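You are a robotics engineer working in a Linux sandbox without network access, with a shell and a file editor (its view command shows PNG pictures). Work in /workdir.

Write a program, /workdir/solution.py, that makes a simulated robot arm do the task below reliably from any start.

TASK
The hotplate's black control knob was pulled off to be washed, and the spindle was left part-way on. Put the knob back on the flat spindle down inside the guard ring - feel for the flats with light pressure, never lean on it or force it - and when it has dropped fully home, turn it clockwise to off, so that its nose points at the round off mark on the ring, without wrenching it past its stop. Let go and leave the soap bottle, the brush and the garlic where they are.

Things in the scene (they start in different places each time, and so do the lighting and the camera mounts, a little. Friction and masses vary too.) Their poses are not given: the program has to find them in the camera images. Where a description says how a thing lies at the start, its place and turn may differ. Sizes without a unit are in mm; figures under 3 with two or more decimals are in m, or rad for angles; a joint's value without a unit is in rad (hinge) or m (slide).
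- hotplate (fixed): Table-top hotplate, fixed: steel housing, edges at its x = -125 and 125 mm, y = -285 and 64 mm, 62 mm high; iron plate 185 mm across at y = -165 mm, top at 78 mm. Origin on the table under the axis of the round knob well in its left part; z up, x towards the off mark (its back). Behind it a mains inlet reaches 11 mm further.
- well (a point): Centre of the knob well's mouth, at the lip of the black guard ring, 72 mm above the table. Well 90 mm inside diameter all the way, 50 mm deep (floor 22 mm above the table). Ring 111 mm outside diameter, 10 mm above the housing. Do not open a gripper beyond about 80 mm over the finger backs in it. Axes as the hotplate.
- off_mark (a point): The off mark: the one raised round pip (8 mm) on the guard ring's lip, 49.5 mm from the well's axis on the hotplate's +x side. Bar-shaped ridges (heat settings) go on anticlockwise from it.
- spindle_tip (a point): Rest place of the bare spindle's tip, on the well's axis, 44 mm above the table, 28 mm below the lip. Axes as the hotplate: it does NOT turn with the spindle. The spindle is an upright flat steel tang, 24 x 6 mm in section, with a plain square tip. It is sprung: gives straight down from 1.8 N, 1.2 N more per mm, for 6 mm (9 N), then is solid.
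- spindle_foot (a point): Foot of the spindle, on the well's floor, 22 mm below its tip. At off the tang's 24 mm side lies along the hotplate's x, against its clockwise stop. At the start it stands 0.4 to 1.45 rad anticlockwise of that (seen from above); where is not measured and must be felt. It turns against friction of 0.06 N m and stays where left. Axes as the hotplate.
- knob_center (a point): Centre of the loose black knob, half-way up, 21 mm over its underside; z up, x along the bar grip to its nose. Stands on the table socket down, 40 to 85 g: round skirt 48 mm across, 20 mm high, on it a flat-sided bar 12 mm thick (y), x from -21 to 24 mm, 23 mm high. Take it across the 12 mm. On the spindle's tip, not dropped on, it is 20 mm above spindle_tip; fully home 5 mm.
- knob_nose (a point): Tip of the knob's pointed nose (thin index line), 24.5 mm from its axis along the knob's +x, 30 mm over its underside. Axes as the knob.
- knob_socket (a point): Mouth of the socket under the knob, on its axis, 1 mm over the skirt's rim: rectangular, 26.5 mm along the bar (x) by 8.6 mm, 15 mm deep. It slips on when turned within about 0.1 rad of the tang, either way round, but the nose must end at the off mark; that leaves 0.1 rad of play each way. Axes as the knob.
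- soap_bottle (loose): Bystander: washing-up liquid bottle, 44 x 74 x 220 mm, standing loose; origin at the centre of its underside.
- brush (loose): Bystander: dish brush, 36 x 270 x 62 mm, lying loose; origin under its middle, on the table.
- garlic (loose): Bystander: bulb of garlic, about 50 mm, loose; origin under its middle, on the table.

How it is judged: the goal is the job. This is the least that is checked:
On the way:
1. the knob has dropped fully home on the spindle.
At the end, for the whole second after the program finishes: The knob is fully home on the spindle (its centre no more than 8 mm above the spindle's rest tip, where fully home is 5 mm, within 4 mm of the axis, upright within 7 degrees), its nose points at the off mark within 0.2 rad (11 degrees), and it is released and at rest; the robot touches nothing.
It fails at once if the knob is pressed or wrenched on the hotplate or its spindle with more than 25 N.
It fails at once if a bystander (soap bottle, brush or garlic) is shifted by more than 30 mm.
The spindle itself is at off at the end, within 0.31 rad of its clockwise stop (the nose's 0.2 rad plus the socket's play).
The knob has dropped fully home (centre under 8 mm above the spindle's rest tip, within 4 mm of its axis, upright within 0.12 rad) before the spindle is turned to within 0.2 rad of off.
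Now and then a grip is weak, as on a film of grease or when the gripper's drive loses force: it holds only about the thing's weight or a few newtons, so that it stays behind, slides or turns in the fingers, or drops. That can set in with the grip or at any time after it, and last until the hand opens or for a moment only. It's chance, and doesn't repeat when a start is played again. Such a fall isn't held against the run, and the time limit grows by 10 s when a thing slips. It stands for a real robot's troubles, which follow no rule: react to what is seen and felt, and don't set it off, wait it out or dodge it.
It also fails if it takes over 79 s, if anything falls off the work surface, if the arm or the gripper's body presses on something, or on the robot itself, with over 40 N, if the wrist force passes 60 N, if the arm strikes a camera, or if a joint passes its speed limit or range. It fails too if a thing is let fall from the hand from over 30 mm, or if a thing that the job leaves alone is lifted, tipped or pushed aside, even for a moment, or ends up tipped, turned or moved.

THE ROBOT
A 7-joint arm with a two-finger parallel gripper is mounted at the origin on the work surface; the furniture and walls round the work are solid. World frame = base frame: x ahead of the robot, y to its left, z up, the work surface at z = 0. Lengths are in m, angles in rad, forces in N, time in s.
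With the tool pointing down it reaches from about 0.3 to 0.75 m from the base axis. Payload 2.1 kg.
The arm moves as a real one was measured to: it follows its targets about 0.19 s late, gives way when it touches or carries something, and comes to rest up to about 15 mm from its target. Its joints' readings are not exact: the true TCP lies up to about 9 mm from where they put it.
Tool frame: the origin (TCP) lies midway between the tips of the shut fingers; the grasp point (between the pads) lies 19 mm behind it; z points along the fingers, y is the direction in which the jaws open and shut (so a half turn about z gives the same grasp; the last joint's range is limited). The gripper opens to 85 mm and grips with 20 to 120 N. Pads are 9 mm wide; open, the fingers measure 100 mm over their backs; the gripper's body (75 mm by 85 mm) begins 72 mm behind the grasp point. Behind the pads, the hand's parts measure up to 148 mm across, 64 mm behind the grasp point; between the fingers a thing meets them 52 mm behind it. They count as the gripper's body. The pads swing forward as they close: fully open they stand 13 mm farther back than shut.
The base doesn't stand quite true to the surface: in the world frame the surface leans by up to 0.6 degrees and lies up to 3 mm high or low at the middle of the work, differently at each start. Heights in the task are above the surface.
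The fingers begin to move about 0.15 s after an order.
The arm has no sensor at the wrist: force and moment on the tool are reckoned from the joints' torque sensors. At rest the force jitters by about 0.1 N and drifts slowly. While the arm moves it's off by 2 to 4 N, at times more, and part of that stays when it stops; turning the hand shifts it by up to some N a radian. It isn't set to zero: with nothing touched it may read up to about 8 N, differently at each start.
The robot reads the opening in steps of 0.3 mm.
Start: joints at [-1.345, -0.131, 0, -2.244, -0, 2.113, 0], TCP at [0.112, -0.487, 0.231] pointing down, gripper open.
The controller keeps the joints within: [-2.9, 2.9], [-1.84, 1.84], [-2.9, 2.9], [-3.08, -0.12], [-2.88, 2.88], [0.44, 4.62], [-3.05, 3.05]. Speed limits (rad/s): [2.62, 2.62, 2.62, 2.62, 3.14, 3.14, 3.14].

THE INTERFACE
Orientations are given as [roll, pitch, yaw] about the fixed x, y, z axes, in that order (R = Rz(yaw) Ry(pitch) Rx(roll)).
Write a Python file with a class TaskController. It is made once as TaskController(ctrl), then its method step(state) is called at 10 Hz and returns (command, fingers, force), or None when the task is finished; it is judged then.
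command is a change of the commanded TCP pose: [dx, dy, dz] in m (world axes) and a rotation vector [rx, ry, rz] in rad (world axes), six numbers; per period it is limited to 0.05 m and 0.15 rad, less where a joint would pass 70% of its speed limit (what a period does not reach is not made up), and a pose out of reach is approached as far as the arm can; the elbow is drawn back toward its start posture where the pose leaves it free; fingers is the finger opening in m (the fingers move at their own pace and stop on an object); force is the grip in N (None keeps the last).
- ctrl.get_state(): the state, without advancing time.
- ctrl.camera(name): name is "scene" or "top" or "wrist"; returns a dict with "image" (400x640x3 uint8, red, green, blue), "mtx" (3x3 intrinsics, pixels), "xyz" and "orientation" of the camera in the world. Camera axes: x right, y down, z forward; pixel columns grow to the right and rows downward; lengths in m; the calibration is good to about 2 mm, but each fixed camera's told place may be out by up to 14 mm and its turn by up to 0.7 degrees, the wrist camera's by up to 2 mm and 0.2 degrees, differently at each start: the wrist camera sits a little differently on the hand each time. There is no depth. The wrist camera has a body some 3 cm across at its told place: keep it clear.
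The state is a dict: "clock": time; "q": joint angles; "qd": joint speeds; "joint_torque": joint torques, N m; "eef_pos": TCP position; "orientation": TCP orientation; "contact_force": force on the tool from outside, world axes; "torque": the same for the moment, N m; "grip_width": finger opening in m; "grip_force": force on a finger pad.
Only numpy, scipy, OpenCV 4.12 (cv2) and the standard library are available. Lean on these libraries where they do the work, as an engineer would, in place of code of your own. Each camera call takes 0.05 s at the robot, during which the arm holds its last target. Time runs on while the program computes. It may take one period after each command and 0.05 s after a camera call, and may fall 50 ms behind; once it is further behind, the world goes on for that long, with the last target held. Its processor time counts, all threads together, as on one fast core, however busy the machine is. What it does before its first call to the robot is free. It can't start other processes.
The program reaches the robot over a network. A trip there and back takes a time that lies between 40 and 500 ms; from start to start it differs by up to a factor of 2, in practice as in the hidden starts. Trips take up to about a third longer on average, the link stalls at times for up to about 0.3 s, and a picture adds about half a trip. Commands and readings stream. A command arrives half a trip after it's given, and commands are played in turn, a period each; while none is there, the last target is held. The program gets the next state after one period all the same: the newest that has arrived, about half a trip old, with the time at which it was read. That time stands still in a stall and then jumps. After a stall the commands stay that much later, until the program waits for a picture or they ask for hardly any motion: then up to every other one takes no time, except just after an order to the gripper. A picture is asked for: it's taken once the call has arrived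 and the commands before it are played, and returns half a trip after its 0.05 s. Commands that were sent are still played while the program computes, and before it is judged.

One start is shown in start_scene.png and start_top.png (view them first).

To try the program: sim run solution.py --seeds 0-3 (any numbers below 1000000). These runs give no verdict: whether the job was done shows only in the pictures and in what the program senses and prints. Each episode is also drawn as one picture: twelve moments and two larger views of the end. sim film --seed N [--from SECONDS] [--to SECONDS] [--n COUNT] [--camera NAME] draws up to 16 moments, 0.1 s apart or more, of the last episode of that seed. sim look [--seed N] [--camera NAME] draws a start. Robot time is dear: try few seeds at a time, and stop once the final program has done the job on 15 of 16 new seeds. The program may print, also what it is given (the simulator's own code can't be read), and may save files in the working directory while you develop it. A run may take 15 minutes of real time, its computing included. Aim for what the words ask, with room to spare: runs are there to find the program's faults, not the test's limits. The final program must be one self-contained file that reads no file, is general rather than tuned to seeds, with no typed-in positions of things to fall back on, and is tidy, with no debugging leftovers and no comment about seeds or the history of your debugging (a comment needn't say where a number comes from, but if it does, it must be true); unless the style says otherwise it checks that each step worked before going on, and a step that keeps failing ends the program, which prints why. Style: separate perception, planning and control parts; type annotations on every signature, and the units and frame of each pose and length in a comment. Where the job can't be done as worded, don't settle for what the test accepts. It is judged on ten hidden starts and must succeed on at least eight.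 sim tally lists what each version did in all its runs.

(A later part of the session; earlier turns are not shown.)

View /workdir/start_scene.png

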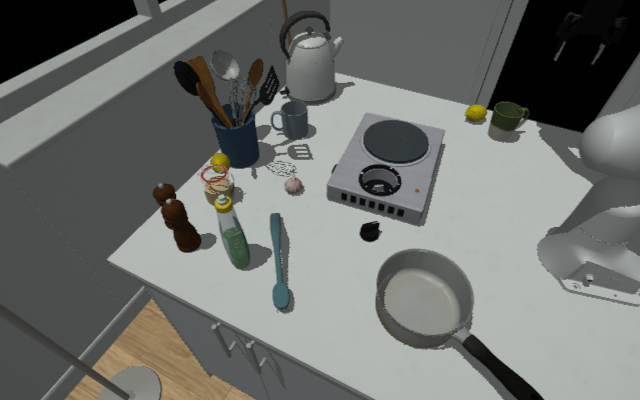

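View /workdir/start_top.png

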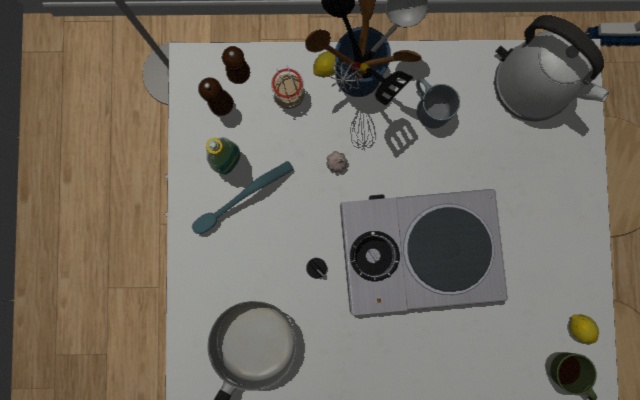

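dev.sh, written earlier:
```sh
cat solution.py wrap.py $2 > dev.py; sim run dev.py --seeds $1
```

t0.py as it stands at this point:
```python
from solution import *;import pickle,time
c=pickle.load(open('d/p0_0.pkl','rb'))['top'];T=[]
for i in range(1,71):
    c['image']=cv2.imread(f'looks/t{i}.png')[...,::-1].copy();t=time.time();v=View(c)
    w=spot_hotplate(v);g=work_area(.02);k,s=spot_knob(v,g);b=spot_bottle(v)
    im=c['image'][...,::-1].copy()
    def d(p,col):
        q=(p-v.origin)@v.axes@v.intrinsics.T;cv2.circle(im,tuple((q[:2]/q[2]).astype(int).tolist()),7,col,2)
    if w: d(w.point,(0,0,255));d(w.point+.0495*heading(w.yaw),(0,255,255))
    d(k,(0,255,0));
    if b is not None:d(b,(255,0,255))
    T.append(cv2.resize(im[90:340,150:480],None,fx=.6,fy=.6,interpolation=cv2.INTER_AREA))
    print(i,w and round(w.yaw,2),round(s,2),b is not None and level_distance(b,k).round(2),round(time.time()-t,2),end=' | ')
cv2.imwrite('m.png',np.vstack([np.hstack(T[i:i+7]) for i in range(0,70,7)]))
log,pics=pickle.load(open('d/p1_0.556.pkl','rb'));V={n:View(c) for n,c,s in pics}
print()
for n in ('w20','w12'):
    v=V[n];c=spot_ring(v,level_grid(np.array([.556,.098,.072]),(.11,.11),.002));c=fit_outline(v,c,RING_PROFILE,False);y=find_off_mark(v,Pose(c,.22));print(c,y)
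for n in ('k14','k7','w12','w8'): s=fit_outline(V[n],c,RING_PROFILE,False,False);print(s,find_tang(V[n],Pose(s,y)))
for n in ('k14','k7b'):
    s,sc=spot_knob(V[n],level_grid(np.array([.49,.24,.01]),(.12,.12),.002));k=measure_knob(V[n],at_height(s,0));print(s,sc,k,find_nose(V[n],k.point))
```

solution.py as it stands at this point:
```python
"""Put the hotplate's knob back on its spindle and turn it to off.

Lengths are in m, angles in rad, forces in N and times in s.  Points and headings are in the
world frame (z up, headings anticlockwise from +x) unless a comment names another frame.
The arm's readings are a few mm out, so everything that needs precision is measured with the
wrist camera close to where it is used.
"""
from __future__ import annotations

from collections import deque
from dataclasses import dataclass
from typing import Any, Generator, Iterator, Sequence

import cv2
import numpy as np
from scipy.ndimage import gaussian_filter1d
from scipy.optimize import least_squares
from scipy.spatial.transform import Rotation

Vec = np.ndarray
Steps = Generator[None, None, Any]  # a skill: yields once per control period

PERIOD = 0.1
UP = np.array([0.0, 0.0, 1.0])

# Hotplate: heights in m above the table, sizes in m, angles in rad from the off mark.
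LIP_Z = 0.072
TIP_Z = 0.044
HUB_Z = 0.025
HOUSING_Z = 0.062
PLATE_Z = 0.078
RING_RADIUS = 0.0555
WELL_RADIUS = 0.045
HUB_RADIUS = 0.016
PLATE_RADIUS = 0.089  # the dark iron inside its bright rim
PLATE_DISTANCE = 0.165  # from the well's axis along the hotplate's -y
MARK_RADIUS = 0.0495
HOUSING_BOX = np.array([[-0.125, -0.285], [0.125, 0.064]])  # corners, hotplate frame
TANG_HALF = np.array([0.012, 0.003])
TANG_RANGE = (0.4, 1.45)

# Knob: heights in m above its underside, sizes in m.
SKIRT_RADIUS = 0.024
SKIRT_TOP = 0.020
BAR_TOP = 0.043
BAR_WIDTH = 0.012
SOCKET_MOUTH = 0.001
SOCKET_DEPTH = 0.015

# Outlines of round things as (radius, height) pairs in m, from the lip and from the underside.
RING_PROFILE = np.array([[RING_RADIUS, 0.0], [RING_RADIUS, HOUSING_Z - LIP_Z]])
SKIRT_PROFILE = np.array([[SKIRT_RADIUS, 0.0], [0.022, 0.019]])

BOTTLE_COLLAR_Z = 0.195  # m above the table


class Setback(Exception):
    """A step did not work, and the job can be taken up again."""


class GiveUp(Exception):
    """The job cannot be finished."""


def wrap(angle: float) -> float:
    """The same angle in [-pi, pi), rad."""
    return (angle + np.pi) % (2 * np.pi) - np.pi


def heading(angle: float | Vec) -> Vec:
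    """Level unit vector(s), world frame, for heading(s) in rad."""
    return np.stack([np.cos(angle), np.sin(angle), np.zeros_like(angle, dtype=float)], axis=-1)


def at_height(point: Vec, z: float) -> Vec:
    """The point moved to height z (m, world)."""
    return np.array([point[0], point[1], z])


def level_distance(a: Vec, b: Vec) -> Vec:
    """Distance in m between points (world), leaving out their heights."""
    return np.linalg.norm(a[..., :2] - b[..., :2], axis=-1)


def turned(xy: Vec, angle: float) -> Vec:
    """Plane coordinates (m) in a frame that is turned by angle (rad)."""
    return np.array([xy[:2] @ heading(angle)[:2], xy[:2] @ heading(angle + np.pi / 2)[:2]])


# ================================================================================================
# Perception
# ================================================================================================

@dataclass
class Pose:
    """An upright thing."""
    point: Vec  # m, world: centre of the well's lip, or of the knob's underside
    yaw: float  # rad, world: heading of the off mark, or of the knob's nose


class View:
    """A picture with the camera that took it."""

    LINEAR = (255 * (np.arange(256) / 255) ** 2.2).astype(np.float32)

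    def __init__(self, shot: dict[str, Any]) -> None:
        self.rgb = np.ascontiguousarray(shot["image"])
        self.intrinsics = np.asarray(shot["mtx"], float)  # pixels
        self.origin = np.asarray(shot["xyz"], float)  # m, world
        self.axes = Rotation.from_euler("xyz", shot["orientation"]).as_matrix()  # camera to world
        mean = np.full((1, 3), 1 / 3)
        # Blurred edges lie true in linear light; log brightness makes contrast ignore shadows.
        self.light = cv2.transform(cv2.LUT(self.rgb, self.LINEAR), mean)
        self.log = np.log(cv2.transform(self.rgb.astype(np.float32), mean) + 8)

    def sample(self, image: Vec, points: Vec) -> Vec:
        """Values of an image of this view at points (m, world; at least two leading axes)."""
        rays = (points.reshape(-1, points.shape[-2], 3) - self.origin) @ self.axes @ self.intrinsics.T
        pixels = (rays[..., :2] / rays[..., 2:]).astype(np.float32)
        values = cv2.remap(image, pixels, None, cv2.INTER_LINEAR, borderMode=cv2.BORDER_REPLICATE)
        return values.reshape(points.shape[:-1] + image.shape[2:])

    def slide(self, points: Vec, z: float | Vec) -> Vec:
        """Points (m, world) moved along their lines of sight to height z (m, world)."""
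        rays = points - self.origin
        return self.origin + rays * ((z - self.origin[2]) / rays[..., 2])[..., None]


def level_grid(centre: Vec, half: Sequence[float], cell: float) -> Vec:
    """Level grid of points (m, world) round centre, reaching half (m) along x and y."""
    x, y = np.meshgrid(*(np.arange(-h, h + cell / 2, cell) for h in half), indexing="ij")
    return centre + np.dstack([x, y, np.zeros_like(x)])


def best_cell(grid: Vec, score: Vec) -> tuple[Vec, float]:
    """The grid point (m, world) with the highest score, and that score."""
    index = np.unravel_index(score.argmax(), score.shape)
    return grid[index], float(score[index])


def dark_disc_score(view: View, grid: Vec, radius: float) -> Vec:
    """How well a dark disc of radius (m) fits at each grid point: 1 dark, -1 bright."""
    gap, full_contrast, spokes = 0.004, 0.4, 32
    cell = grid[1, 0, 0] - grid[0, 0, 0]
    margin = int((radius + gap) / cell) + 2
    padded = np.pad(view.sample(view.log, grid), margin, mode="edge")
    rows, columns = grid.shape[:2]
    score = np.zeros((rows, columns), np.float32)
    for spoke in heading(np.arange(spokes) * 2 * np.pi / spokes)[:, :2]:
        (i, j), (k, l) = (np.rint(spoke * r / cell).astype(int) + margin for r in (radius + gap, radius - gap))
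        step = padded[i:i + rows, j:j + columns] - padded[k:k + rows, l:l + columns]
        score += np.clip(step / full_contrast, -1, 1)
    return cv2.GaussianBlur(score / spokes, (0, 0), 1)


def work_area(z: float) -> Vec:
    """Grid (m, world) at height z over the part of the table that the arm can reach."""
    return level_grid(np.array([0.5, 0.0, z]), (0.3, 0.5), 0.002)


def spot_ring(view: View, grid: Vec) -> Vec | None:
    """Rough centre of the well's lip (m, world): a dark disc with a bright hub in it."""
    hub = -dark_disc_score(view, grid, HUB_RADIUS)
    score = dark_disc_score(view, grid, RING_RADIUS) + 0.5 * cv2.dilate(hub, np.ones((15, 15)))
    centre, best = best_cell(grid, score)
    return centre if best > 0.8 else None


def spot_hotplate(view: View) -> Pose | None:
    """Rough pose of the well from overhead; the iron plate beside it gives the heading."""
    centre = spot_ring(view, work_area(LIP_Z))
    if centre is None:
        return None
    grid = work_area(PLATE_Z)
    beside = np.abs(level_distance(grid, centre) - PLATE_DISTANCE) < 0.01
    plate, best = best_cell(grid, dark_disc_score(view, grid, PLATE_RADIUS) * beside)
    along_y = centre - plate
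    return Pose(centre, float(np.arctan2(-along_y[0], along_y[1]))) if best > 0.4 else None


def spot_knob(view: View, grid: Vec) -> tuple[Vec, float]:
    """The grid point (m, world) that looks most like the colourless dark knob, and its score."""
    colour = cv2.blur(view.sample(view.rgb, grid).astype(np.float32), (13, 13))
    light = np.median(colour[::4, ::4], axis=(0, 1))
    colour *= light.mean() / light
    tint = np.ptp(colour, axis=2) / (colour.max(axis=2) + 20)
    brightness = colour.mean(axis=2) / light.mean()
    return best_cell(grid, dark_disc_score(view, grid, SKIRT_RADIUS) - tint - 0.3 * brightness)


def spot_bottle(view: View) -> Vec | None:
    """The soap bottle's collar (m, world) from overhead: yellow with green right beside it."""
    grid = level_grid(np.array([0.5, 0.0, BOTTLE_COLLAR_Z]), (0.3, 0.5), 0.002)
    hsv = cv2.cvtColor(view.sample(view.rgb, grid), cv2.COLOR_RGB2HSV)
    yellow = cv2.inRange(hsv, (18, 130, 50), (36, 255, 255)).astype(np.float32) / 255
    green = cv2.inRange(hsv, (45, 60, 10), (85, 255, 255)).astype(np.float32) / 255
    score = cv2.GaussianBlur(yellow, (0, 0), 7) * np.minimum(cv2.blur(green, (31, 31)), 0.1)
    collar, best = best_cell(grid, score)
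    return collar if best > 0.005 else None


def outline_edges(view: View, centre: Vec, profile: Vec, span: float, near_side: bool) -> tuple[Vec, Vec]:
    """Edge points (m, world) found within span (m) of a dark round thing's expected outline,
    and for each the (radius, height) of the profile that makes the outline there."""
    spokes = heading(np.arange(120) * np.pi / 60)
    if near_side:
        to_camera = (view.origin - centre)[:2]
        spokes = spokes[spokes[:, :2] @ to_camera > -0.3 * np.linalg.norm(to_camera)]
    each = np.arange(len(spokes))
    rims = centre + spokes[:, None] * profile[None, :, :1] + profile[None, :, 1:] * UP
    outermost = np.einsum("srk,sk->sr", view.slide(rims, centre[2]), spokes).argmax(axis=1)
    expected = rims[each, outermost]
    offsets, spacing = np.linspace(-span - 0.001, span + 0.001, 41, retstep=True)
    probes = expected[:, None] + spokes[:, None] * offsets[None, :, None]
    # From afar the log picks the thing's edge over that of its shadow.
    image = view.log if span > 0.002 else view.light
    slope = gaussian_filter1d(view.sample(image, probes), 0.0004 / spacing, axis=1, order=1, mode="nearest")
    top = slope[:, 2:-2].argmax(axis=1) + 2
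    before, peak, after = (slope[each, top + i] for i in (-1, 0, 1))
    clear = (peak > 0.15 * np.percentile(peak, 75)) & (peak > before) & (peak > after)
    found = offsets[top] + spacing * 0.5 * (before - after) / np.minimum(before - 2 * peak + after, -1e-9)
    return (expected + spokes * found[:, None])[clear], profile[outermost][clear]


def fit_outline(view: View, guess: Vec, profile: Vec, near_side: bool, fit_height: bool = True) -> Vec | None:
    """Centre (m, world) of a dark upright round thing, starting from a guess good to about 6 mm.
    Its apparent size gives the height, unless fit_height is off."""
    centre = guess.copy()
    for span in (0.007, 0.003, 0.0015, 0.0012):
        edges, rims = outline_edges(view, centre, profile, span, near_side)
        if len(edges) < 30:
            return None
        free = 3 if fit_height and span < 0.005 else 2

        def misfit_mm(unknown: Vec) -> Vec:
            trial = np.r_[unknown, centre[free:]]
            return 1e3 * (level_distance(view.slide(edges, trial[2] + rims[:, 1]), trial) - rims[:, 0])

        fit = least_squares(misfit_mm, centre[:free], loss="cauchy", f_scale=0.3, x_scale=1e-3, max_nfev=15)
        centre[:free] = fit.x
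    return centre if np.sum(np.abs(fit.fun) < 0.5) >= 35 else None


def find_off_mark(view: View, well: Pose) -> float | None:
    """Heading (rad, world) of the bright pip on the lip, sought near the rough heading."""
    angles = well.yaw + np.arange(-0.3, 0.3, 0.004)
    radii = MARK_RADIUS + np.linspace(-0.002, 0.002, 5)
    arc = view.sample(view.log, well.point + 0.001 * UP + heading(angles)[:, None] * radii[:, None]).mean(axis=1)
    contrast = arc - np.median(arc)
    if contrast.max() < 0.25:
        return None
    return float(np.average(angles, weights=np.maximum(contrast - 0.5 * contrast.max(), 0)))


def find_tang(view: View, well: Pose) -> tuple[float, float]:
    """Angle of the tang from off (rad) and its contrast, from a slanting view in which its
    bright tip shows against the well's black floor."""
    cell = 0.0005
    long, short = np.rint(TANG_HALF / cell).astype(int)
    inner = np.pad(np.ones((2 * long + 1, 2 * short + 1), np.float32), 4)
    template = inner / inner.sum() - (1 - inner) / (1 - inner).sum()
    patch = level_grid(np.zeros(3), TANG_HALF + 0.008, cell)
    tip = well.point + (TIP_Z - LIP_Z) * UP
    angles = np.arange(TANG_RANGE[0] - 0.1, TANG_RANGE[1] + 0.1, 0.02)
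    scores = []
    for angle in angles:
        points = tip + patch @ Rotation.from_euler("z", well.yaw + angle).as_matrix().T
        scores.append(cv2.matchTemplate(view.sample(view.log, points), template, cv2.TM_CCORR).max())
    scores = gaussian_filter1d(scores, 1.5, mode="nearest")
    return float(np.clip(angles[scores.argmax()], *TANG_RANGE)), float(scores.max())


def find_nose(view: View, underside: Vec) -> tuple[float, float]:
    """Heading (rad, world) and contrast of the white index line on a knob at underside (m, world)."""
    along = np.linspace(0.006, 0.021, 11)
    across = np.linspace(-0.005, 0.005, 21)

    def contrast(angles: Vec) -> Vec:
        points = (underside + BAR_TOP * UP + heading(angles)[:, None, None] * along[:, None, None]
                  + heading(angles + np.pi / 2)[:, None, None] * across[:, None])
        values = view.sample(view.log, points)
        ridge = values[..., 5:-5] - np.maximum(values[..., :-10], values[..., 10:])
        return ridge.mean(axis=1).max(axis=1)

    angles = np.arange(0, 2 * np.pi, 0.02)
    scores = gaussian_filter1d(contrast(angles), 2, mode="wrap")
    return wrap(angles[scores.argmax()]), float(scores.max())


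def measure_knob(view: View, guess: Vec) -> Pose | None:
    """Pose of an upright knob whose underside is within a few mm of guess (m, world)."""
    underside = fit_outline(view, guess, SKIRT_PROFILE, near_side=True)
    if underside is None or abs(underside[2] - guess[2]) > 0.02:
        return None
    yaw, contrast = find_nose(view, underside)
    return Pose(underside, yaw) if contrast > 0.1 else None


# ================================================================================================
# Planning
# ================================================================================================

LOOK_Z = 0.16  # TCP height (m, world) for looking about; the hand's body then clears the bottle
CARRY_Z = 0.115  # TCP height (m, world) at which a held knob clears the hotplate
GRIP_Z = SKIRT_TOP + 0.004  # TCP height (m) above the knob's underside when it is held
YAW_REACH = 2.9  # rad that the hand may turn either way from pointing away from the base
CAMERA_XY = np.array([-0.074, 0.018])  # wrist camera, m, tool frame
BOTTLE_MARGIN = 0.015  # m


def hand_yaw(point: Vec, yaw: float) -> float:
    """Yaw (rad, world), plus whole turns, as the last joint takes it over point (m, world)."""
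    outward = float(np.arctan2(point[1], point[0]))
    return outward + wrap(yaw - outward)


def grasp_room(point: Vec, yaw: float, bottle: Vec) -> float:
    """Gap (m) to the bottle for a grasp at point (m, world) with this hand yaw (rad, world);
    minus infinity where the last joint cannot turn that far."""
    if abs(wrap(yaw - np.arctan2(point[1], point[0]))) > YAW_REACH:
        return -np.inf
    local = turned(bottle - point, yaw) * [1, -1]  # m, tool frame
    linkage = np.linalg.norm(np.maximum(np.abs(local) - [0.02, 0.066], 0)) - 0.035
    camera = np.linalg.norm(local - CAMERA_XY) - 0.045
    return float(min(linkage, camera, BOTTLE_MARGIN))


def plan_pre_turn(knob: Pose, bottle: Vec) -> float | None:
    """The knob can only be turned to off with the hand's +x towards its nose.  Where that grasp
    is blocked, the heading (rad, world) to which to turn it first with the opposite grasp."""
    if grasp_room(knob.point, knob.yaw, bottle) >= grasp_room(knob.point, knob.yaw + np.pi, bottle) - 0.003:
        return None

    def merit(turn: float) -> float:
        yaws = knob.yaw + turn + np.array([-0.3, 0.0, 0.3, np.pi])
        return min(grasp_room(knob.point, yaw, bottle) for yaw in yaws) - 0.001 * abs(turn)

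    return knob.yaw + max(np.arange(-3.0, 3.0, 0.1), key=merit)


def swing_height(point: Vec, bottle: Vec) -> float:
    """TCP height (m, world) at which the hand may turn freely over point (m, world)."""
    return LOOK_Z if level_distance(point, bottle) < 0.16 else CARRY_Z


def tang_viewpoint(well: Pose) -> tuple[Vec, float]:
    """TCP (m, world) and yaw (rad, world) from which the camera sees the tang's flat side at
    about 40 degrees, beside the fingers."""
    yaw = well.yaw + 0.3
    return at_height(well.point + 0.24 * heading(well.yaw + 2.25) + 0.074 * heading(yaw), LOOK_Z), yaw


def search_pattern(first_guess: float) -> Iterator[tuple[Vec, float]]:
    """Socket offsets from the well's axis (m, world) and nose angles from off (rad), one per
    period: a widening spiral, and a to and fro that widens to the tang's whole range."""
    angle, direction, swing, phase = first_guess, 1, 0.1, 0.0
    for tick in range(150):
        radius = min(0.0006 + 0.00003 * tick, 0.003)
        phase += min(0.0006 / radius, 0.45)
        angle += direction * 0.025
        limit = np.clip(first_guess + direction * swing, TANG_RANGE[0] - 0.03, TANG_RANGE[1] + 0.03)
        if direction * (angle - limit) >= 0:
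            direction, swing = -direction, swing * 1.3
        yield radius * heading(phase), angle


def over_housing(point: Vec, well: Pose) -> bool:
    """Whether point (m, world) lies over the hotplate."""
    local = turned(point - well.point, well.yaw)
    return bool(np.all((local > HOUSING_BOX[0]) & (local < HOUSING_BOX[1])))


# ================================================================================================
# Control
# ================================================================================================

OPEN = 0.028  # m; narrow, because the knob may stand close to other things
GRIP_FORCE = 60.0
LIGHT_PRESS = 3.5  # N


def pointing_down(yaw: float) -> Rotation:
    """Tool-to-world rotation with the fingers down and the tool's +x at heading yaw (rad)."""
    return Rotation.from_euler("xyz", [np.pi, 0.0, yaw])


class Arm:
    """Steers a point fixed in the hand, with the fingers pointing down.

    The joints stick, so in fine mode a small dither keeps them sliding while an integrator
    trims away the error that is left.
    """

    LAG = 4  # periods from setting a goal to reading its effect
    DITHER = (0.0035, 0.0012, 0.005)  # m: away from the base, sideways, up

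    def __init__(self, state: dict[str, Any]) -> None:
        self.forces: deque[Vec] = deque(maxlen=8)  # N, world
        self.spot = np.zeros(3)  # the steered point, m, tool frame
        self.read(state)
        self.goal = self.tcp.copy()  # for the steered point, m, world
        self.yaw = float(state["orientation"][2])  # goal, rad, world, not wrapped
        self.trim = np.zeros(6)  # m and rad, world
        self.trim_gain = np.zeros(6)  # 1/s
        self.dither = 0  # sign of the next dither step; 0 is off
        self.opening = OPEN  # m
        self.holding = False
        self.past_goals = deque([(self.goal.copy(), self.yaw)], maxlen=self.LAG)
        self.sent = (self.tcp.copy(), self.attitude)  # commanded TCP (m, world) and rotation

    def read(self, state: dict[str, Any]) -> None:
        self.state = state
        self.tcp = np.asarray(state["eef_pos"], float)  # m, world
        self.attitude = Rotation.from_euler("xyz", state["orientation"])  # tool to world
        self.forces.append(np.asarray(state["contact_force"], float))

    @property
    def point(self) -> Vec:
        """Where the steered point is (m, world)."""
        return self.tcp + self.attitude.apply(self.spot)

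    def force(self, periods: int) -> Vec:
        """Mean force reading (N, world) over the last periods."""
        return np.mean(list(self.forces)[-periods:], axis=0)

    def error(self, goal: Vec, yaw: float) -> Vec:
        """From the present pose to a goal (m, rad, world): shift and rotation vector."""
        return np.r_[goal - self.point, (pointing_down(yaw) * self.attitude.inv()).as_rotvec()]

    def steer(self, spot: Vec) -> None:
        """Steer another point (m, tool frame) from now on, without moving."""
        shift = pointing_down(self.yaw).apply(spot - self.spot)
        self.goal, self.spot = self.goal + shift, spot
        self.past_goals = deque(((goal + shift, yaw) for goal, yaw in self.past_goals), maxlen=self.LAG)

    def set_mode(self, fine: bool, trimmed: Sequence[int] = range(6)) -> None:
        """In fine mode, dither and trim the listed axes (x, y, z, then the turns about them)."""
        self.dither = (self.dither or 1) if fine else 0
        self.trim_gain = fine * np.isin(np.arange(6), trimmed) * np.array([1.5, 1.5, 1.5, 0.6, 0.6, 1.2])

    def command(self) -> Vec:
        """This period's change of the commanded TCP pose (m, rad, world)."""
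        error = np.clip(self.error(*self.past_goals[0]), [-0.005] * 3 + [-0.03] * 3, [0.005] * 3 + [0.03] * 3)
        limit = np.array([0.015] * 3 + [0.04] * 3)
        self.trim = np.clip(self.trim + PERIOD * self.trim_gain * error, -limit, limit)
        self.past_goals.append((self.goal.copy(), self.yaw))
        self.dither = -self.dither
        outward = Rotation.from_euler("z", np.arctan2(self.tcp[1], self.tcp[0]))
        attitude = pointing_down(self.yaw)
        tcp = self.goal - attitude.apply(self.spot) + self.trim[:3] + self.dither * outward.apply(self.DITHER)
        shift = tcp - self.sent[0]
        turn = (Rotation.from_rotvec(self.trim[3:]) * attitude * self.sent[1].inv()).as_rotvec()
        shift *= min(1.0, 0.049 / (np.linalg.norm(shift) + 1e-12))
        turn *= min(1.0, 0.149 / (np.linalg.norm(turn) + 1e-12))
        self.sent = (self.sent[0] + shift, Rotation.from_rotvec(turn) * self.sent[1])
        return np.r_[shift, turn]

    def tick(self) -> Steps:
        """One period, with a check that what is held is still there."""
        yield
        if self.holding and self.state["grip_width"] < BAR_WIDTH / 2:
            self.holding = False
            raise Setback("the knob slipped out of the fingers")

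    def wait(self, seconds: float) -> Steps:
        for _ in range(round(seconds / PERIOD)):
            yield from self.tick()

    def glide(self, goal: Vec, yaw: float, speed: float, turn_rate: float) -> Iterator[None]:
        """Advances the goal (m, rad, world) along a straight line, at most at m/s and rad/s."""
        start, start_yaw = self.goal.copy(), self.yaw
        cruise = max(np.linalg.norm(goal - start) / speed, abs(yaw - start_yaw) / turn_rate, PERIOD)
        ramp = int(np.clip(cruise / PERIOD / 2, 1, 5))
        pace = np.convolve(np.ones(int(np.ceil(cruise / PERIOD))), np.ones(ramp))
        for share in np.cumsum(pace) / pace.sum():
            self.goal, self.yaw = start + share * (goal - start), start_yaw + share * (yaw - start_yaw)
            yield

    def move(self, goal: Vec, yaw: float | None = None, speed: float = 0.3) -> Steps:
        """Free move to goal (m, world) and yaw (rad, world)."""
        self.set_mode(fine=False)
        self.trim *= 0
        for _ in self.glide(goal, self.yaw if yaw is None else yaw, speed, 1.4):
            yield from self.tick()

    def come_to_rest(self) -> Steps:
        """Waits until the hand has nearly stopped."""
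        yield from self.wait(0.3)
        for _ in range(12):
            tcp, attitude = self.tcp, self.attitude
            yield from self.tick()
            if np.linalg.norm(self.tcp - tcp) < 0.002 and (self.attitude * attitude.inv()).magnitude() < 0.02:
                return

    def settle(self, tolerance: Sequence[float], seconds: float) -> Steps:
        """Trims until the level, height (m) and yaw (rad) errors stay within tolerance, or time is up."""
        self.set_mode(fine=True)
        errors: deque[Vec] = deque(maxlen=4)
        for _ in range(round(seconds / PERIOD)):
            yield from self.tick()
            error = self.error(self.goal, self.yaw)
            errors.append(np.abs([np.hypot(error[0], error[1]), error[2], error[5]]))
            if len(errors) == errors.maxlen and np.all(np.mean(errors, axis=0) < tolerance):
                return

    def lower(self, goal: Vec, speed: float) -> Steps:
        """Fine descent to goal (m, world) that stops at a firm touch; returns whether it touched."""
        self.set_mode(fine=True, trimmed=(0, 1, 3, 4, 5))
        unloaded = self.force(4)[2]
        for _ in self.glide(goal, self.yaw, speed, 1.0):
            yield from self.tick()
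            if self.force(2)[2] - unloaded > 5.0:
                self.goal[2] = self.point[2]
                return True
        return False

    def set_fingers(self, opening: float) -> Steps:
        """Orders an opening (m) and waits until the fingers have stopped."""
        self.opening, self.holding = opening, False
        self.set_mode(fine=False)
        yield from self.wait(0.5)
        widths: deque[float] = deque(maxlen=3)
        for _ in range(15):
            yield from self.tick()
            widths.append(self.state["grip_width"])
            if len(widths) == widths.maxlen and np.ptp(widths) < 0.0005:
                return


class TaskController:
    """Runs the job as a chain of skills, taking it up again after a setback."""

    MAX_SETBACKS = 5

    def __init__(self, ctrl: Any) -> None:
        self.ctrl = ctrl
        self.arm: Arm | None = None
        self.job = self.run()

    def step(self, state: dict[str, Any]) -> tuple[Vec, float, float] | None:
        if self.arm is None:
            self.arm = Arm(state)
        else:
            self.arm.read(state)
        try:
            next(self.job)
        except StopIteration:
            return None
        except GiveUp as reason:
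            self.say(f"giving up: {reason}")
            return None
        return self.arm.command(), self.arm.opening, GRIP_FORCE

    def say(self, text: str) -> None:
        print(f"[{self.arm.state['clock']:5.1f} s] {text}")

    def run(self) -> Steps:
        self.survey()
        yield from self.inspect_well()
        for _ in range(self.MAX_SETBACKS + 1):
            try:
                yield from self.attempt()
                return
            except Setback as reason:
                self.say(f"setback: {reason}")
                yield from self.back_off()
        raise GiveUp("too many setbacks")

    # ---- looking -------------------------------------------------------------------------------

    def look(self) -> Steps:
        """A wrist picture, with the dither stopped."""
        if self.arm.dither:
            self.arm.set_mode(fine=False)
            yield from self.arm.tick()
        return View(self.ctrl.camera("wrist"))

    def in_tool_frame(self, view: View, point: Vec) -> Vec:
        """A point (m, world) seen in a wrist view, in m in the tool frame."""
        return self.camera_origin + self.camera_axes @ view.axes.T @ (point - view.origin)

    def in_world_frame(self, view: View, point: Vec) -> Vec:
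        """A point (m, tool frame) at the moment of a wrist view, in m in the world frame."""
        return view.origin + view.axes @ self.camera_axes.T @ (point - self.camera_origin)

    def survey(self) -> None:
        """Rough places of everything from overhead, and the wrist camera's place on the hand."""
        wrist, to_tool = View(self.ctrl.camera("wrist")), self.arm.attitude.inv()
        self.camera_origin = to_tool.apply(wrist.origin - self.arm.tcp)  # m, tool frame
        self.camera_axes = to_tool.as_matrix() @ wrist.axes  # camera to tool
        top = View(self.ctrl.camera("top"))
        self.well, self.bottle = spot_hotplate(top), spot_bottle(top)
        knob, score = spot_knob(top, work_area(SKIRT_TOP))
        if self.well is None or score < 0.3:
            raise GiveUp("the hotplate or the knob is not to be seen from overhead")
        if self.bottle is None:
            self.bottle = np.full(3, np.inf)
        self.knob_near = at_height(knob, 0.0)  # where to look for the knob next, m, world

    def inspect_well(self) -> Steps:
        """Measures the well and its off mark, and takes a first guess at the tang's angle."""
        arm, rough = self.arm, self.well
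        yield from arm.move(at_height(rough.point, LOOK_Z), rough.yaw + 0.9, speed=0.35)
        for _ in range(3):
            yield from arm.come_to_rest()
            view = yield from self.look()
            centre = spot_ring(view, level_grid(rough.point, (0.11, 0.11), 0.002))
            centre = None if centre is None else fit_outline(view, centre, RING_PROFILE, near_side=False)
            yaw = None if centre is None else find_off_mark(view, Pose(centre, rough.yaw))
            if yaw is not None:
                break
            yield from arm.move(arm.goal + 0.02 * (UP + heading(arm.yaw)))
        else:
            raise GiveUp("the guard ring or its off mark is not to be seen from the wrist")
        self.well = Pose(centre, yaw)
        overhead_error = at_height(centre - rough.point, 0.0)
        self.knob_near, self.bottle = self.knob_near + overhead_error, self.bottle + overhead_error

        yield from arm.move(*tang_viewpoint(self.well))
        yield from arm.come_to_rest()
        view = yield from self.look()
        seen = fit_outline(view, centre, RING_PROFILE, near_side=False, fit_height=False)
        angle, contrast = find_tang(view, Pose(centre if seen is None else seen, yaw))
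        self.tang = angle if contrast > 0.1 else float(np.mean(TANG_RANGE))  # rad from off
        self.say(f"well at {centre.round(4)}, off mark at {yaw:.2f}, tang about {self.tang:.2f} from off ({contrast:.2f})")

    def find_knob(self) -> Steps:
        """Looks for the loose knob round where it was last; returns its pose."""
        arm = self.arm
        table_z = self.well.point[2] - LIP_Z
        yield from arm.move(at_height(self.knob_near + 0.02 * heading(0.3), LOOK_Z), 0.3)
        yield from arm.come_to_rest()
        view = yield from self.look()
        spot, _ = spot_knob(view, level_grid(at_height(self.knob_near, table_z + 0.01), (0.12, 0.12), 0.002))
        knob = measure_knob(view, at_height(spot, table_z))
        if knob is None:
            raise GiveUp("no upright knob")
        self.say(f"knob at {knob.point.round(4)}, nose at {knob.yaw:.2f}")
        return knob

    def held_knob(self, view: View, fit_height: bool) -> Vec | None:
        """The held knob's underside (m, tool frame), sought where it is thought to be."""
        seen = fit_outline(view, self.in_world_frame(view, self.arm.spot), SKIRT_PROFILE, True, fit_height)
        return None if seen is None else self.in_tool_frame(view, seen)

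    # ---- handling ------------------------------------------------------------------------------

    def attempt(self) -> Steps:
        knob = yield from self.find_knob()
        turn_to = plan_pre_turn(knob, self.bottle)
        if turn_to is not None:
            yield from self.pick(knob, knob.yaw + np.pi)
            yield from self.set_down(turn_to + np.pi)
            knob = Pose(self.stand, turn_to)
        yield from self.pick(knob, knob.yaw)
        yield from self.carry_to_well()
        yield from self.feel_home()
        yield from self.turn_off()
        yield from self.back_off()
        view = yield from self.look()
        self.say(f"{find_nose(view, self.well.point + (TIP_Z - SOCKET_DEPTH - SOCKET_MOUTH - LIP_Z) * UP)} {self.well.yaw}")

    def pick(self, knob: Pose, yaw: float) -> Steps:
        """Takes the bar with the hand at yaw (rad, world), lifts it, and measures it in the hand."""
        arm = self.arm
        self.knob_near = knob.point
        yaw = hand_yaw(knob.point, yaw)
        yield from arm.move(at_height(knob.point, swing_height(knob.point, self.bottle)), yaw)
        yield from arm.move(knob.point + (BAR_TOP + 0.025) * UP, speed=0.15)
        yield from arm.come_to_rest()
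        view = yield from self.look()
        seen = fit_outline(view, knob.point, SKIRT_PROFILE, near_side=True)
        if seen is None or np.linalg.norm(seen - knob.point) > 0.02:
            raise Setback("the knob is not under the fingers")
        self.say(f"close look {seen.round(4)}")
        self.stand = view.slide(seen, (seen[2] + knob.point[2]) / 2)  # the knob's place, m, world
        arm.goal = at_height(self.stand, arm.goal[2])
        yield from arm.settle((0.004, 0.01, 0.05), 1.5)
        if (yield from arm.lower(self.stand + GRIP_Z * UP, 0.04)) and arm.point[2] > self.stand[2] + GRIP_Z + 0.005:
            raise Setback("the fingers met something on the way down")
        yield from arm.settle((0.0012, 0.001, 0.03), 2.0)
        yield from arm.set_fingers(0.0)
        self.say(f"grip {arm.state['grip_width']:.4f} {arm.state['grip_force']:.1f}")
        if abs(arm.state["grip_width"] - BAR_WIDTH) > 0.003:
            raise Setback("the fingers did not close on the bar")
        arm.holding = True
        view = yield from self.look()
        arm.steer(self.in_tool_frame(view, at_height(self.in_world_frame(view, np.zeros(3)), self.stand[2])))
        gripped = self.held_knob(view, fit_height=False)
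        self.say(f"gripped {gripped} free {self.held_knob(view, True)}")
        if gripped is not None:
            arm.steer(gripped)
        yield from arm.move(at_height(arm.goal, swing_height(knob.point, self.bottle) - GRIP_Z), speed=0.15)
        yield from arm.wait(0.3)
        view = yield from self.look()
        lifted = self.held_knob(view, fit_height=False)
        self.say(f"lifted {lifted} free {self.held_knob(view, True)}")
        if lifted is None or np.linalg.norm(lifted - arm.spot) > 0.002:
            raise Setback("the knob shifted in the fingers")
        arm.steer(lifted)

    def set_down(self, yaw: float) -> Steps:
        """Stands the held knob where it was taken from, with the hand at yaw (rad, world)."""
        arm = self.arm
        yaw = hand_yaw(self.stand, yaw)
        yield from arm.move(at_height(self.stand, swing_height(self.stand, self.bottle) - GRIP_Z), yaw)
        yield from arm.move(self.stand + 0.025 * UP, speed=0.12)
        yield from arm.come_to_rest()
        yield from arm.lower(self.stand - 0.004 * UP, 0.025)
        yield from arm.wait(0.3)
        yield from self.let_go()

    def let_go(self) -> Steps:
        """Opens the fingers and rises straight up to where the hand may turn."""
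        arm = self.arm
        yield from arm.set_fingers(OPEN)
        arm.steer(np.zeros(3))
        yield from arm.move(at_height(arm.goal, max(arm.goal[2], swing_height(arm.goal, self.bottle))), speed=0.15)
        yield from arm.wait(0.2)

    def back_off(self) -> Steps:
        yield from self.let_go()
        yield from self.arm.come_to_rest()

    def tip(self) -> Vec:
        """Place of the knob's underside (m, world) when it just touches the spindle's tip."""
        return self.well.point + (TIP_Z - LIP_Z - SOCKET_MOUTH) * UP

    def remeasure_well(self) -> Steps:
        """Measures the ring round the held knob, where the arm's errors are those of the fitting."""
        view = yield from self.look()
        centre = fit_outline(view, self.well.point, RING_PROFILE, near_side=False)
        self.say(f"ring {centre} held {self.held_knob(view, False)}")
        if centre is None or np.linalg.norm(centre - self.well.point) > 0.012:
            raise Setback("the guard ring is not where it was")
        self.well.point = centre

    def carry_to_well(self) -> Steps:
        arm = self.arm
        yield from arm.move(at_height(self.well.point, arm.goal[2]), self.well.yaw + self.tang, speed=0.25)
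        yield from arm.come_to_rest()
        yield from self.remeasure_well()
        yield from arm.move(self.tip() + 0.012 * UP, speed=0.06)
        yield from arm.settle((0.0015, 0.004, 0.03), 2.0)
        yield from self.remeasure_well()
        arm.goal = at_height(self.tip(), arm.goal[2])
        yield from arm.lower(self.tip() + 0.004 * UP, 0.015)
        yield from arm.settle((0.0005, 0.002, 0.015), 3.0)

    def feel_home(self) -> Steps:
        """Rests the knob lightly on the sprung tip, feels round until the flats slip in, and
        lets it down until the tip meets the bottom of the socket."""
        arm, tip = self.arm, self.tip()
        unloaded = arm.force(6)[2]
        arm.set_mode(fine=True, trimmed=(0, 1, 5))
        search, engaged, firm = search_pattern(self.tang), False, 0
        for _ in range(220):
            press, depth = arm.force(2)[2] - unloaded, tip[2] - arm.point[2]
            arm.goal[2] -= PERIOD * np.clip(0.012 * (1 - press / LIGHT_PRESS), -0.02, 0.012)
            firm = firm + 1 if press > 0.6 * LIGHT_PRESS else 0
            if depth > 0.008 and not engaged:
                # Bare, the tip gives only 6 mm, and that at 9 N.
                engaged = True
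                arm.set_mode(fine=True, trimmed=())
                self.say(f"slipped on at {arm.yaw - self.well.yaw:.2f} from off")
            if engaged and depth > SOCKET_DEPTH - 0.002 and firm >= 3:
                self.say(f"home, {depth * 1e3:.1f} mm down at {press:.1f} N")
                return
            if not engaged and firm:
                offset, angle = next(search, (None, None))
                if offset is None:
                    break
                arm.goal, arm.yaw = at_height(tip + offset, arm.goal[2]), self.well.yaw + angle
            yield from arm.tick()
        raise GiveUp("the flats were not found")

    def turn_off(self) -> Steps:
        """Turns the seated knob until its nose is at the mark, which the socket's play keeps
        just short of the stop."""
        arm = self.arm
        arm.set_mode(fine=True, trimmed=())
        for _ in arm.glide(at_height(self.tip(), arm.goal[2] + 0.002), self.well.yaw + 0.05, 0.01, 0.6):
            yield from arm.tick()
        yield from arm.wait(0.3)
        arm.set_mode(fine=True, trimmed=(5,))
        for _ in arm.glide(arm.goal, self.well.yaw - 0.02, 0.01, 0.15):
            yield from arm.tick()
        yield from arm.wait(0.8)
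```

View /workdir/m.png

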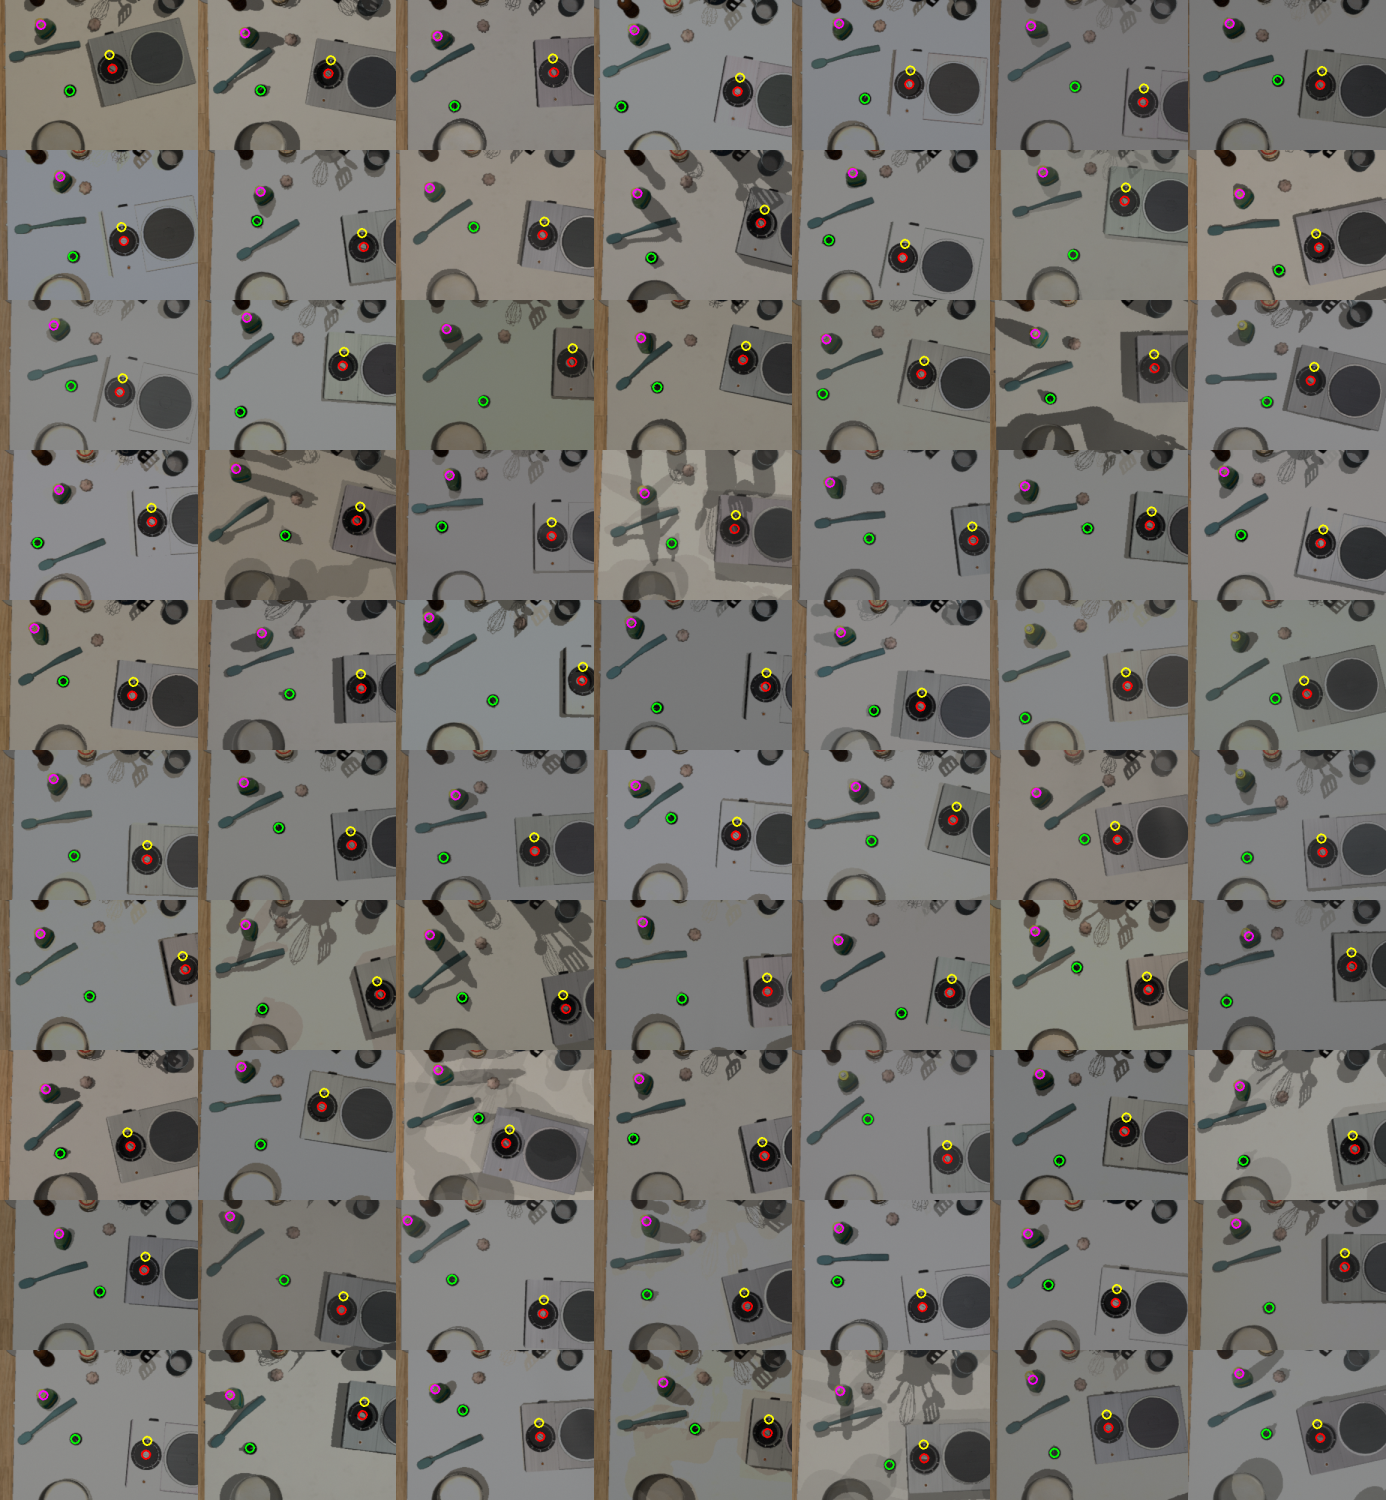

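```bash
cd /workdir; python3 - <<'E'
s=open('solution.py').read()
s=s.replace('''def spot_knob(view''','''def balanced_colour(view: View, grid: Vec) -> Vec:
    """Colours on a grid (m, world), scaled so that the table, which fills most of it, is 1."""
    colour = view.sample(view.rgb, grid).astype(np.float32)
    return colour / np.maximum(np.median(colour[::4, ::4], axis=(0, 1)), 1)


def spot_knob(view''')
a=s.index('    colour = cv2.blur(view.sample(view.rgb');b=s.index('def spot_bottle')
s=s[:a]+'''    colour = cv2.blur(balanced_colour(view, grid), (13, 13))
    tint = np.ptp(colour, axis=2) / (colour.max(axis=2) + 0.15)
    return best_cell(grid, dark_disc_score(view, grid, SKIRT_RADIUS) - tint - 0.3 * colour.mean(axis=2))


'''+s[b:]
a=s.index('    grid = level_grid(np.array([0.5, 0.0, BOTTLE');b=s.index('    score = cv2.GaussianBlur(yellow')
s=s[:a]+'''    grid = work_area(BOTTLE_COLLAR_Z)
    hsv = cv2.cvtColor(balanced_colour(view, grid), cv2.COLOR_RGB2HSV)
    yellow = cv2.inRange(hsv, (40, 0.33, 0.5), (75, 1, 9)).astype(np.float32) / 255
    green = cv2.inRange(hsv, (85, 0.2, 0.1), (165, 1, 9)).astype(np.float32) / 255
'''+s[b:]
s=s.replace('''        if self.well is None or score < 0.3:
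            raise GiveUp("the hotplate or the knob is not to be seen from overhead")
        if self.bottle is None:
            self.bottle = np.full(3, np.inf)
''','''        if self.well is None or self.bottle is None or score < 0.3:
            raise GiveUp("the hotplate, the knob or the bottle is not to be seen from overhead")
''')
s=s.replace("collar if best > 0.005","collar if best > 0.002")
open('solution.py','w').write(s)
E
sed -i "s/'k14','k7','w12','w8'/'k14',/" t0.py; python3 t0.py; sh dev.sh 1
```

```text
1 0.22 0.92 0.24 0.11 | 2 -0.2 0.91 0.2 0.1 | 3 0.04 0.86 0.24 0.09 | 4 -0.21 0.9 0.28 0.09 | 5 -0.11 0.83 0.27 0.09 | 6 -0.1 0.85 0.25 0.09 | 7 -0.15 0.91 0.24 0.09 | 8 0.15 0.8 0.28 0.09 | 9 0.11 0.9 0.1 0.08 | 10 -0.17 0.86 0.18 0.09 | 11 -0.26 0.91 0.23 0.1 | 12 -0.2 0.91 0.25 0.09 | 13 -0.12 0.85 0.29 0.09 | 14 0.19 0.89 0.29 0.1 | 15 -0.24 0.85 0.21 0.09 | 16 -0.1 0.93 0.33 0.09 | 17 -0.06 0.87 0.27 0.1 | 18 -0.21 0.9 0.17 0.09 | 19 -0.21 0.86 0.19 0.09 | 20 0.01 0.9 0.22 0.08 | 21 -0.25 0.87 0.27 0.09 | 22 0.04 0.86 0.21 0.09 | 23 -0.23 0.89 0.27 0.09 | 24 -0.02 0.92 0.18 0.08 | 25 -0.1 0.85 0.2 0.08 | 26 0.09 0.87 0.22 0.08 | 27 -0.13 0.91 0.25 0.09 | 28 -0.22 0.9 0.21 0.09 | 29 -0.12 0.9 0.19 0.09 | 30 -0.0 0.88 0.22 0.09 | 31 -0.04 0.88 0.35 0.09 | 32 -0.1 0.89 0.3 0.09 | 33 -0.12 0.92 0.29 0.1 | 34 0.09 0.84 0.31 0.09 | 35 0.2 0.86 False 0.09 | 36 -0.06 0.87 0.27 0.09 | 37 0.06 0.91 0.18 0.09 | 38 0.05 0.9 0.23 0.09 | 39 -0.1 0.89 0.15 0.09 | 40 -0.27 0.87 0.19 0.08 | 41 0.15 0.83 0.22 0.09 | 42 0.05 0.87 0.28 0.09 | 43 0.18 0.84 0.27 0.09 | 44 0.22 0.91 0.29 0.1 | 45 0.16 0.91 0.23 0.08 | 46 0.05 0.89 0.29 0.09 | 47 -0.2 0.9 0.33 0.09 | 48 0.1 0.89 0.18 0.08 | 49 0.01 0.89 0.24 0.1 | 50 0.2 0.89 0.22 0.09 | 51 -0.17 0.86 0.27 0.09 | 52 -0.26 0.9 0.2 0.08 | 53 0.17 0.91 0.21 0.09 | 54 0.03 0.83 0.15 0.09 | 55 -0.14 0.92 0.3 0.08 | 56 0.13 0.9 0.26 0.08 | 57 -0.1 0.9 0.24 0.08 | 58 -0.16 0.85 0.27 0.08 | 59 -0.06 0.87 0.23 0.08 | 60 0.21 0.86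 0.25 0.08 | 61 0.1 0.89 0.18 0.08 | 62 -0.12 0.94 0.18 0.09 | 63 -0.03 0.88 0.31 0.09 | 64 -0.11 0.88 0.18 0.09 | 65 -0.15 0.9 0.19 0.09 | 66 0.05 0.89 0.1 0.09 | 67 -0.12 0.89 0.19 0.09 | 68 0.02 0.86 0.3 0.09 | 69 0.1 0.86 0.25 0.09 | 70 0.2 0.86 0.21 0.1 | 
[0.5741019  0.07430205 0.07159595] 0.22279458780758893
[0.57364384 0.07602215 0.07239809] 0.22822379461837058
[0.57538819 0.07230569 0.07239809] (0.7000000000000004, 0.6345502138137817)
[0.496 0.236 0.01 ] 0.7363506555557251 Pose(point=array([0.49654262, 0.23676883, 0.00551459]), yaw=np.float64(-0.14318530717958566)) (np.float64(-0.14318530717958566), 0.3280114233493805)
[0.496 0.24  0.01 ] 0.766377329826355 Pose(point=array([0.49610931, 0.23911846, 0.00865165]), yaw=np.float64(-0.1831853071795848)) (np.float64(-0.1831853071795848), 0.619965672492981)
seed 1: ran (58.46 s, 0.06 s of it while the program computed)
  peaks (forces smoothed over 0.04 s; joint_speed as a share of its limit): {'wrist_N': 3.71, 'joint_speed': 0.43}
  printed:
    [  5.0 s] well at [0.5739 0.0752 0.0719], off mark at 0.23, tang about 0.72 from off (0.65)
    [  6.3 s] knob at [0.4968 0.2363 0.007 ], nose at -0.14
    [  7.7 s] close look [0.4952 0.2376 0.0063]
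    [ 11.8 s] grip 0.0088 60.4
    [ 11.8 s] setback: the fingers did not close on the bar
    [ 14.8 s] knob at [0.4967 0.2339 0.0083], nose at -0.12
    [ 16.1 s] close look [0.4953 0.2351 0.0067]
    [ 20.5 s] grip 0.0085 61.3
    [ 20.5 s] setback: the fingers did not close on the bar
    [ 23.5 s] knob at [0.4971 0.2326 0.0059], nose at -0.12
    [ 24.9 s] close look [0.4954 0.2338 0.0066]
    [ 29.2 s] grip 0.0088 60.3
    [ 29.2 s] setback: the fingers did not close on the bar
    [ 32.2 s] knob at [0.4974 0.231  0.0074], nose at -0.10
    [ 33.5 s] close look [0.496  0.2322 0.0063]
    [ 37.9 s] grip 0.0088 61.0
    [ 37.9 s] setback: the fingers did not close on the bar
    [ 40.8 s] knob at [0.4976 0.2296 0.0073], nose at -0.08
    [ 42.1 s] close look [0.4963 0.2309 0.0065]
    [ 46.4 s] grip 0.0088 60.4
    [ 46.4 s] setback: the fingers did not close on the bar
    [ 49.3 s] knob at [0.4981 0.2279 0.0077], nose at -0.06
    [ 50.6 s] close look [0.4967 0.2291 0.0069]
    [ 55.0 s] grip 0.0088 61.2
    [ 55.0 s] setback: the fingers did not close on the bar
    [ 57.1 s] giving up: too many setbacks
    d/r_81575.pkl
seed 1 drawn, picture: /workdir/pics/film_4_1.png
1 run
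```

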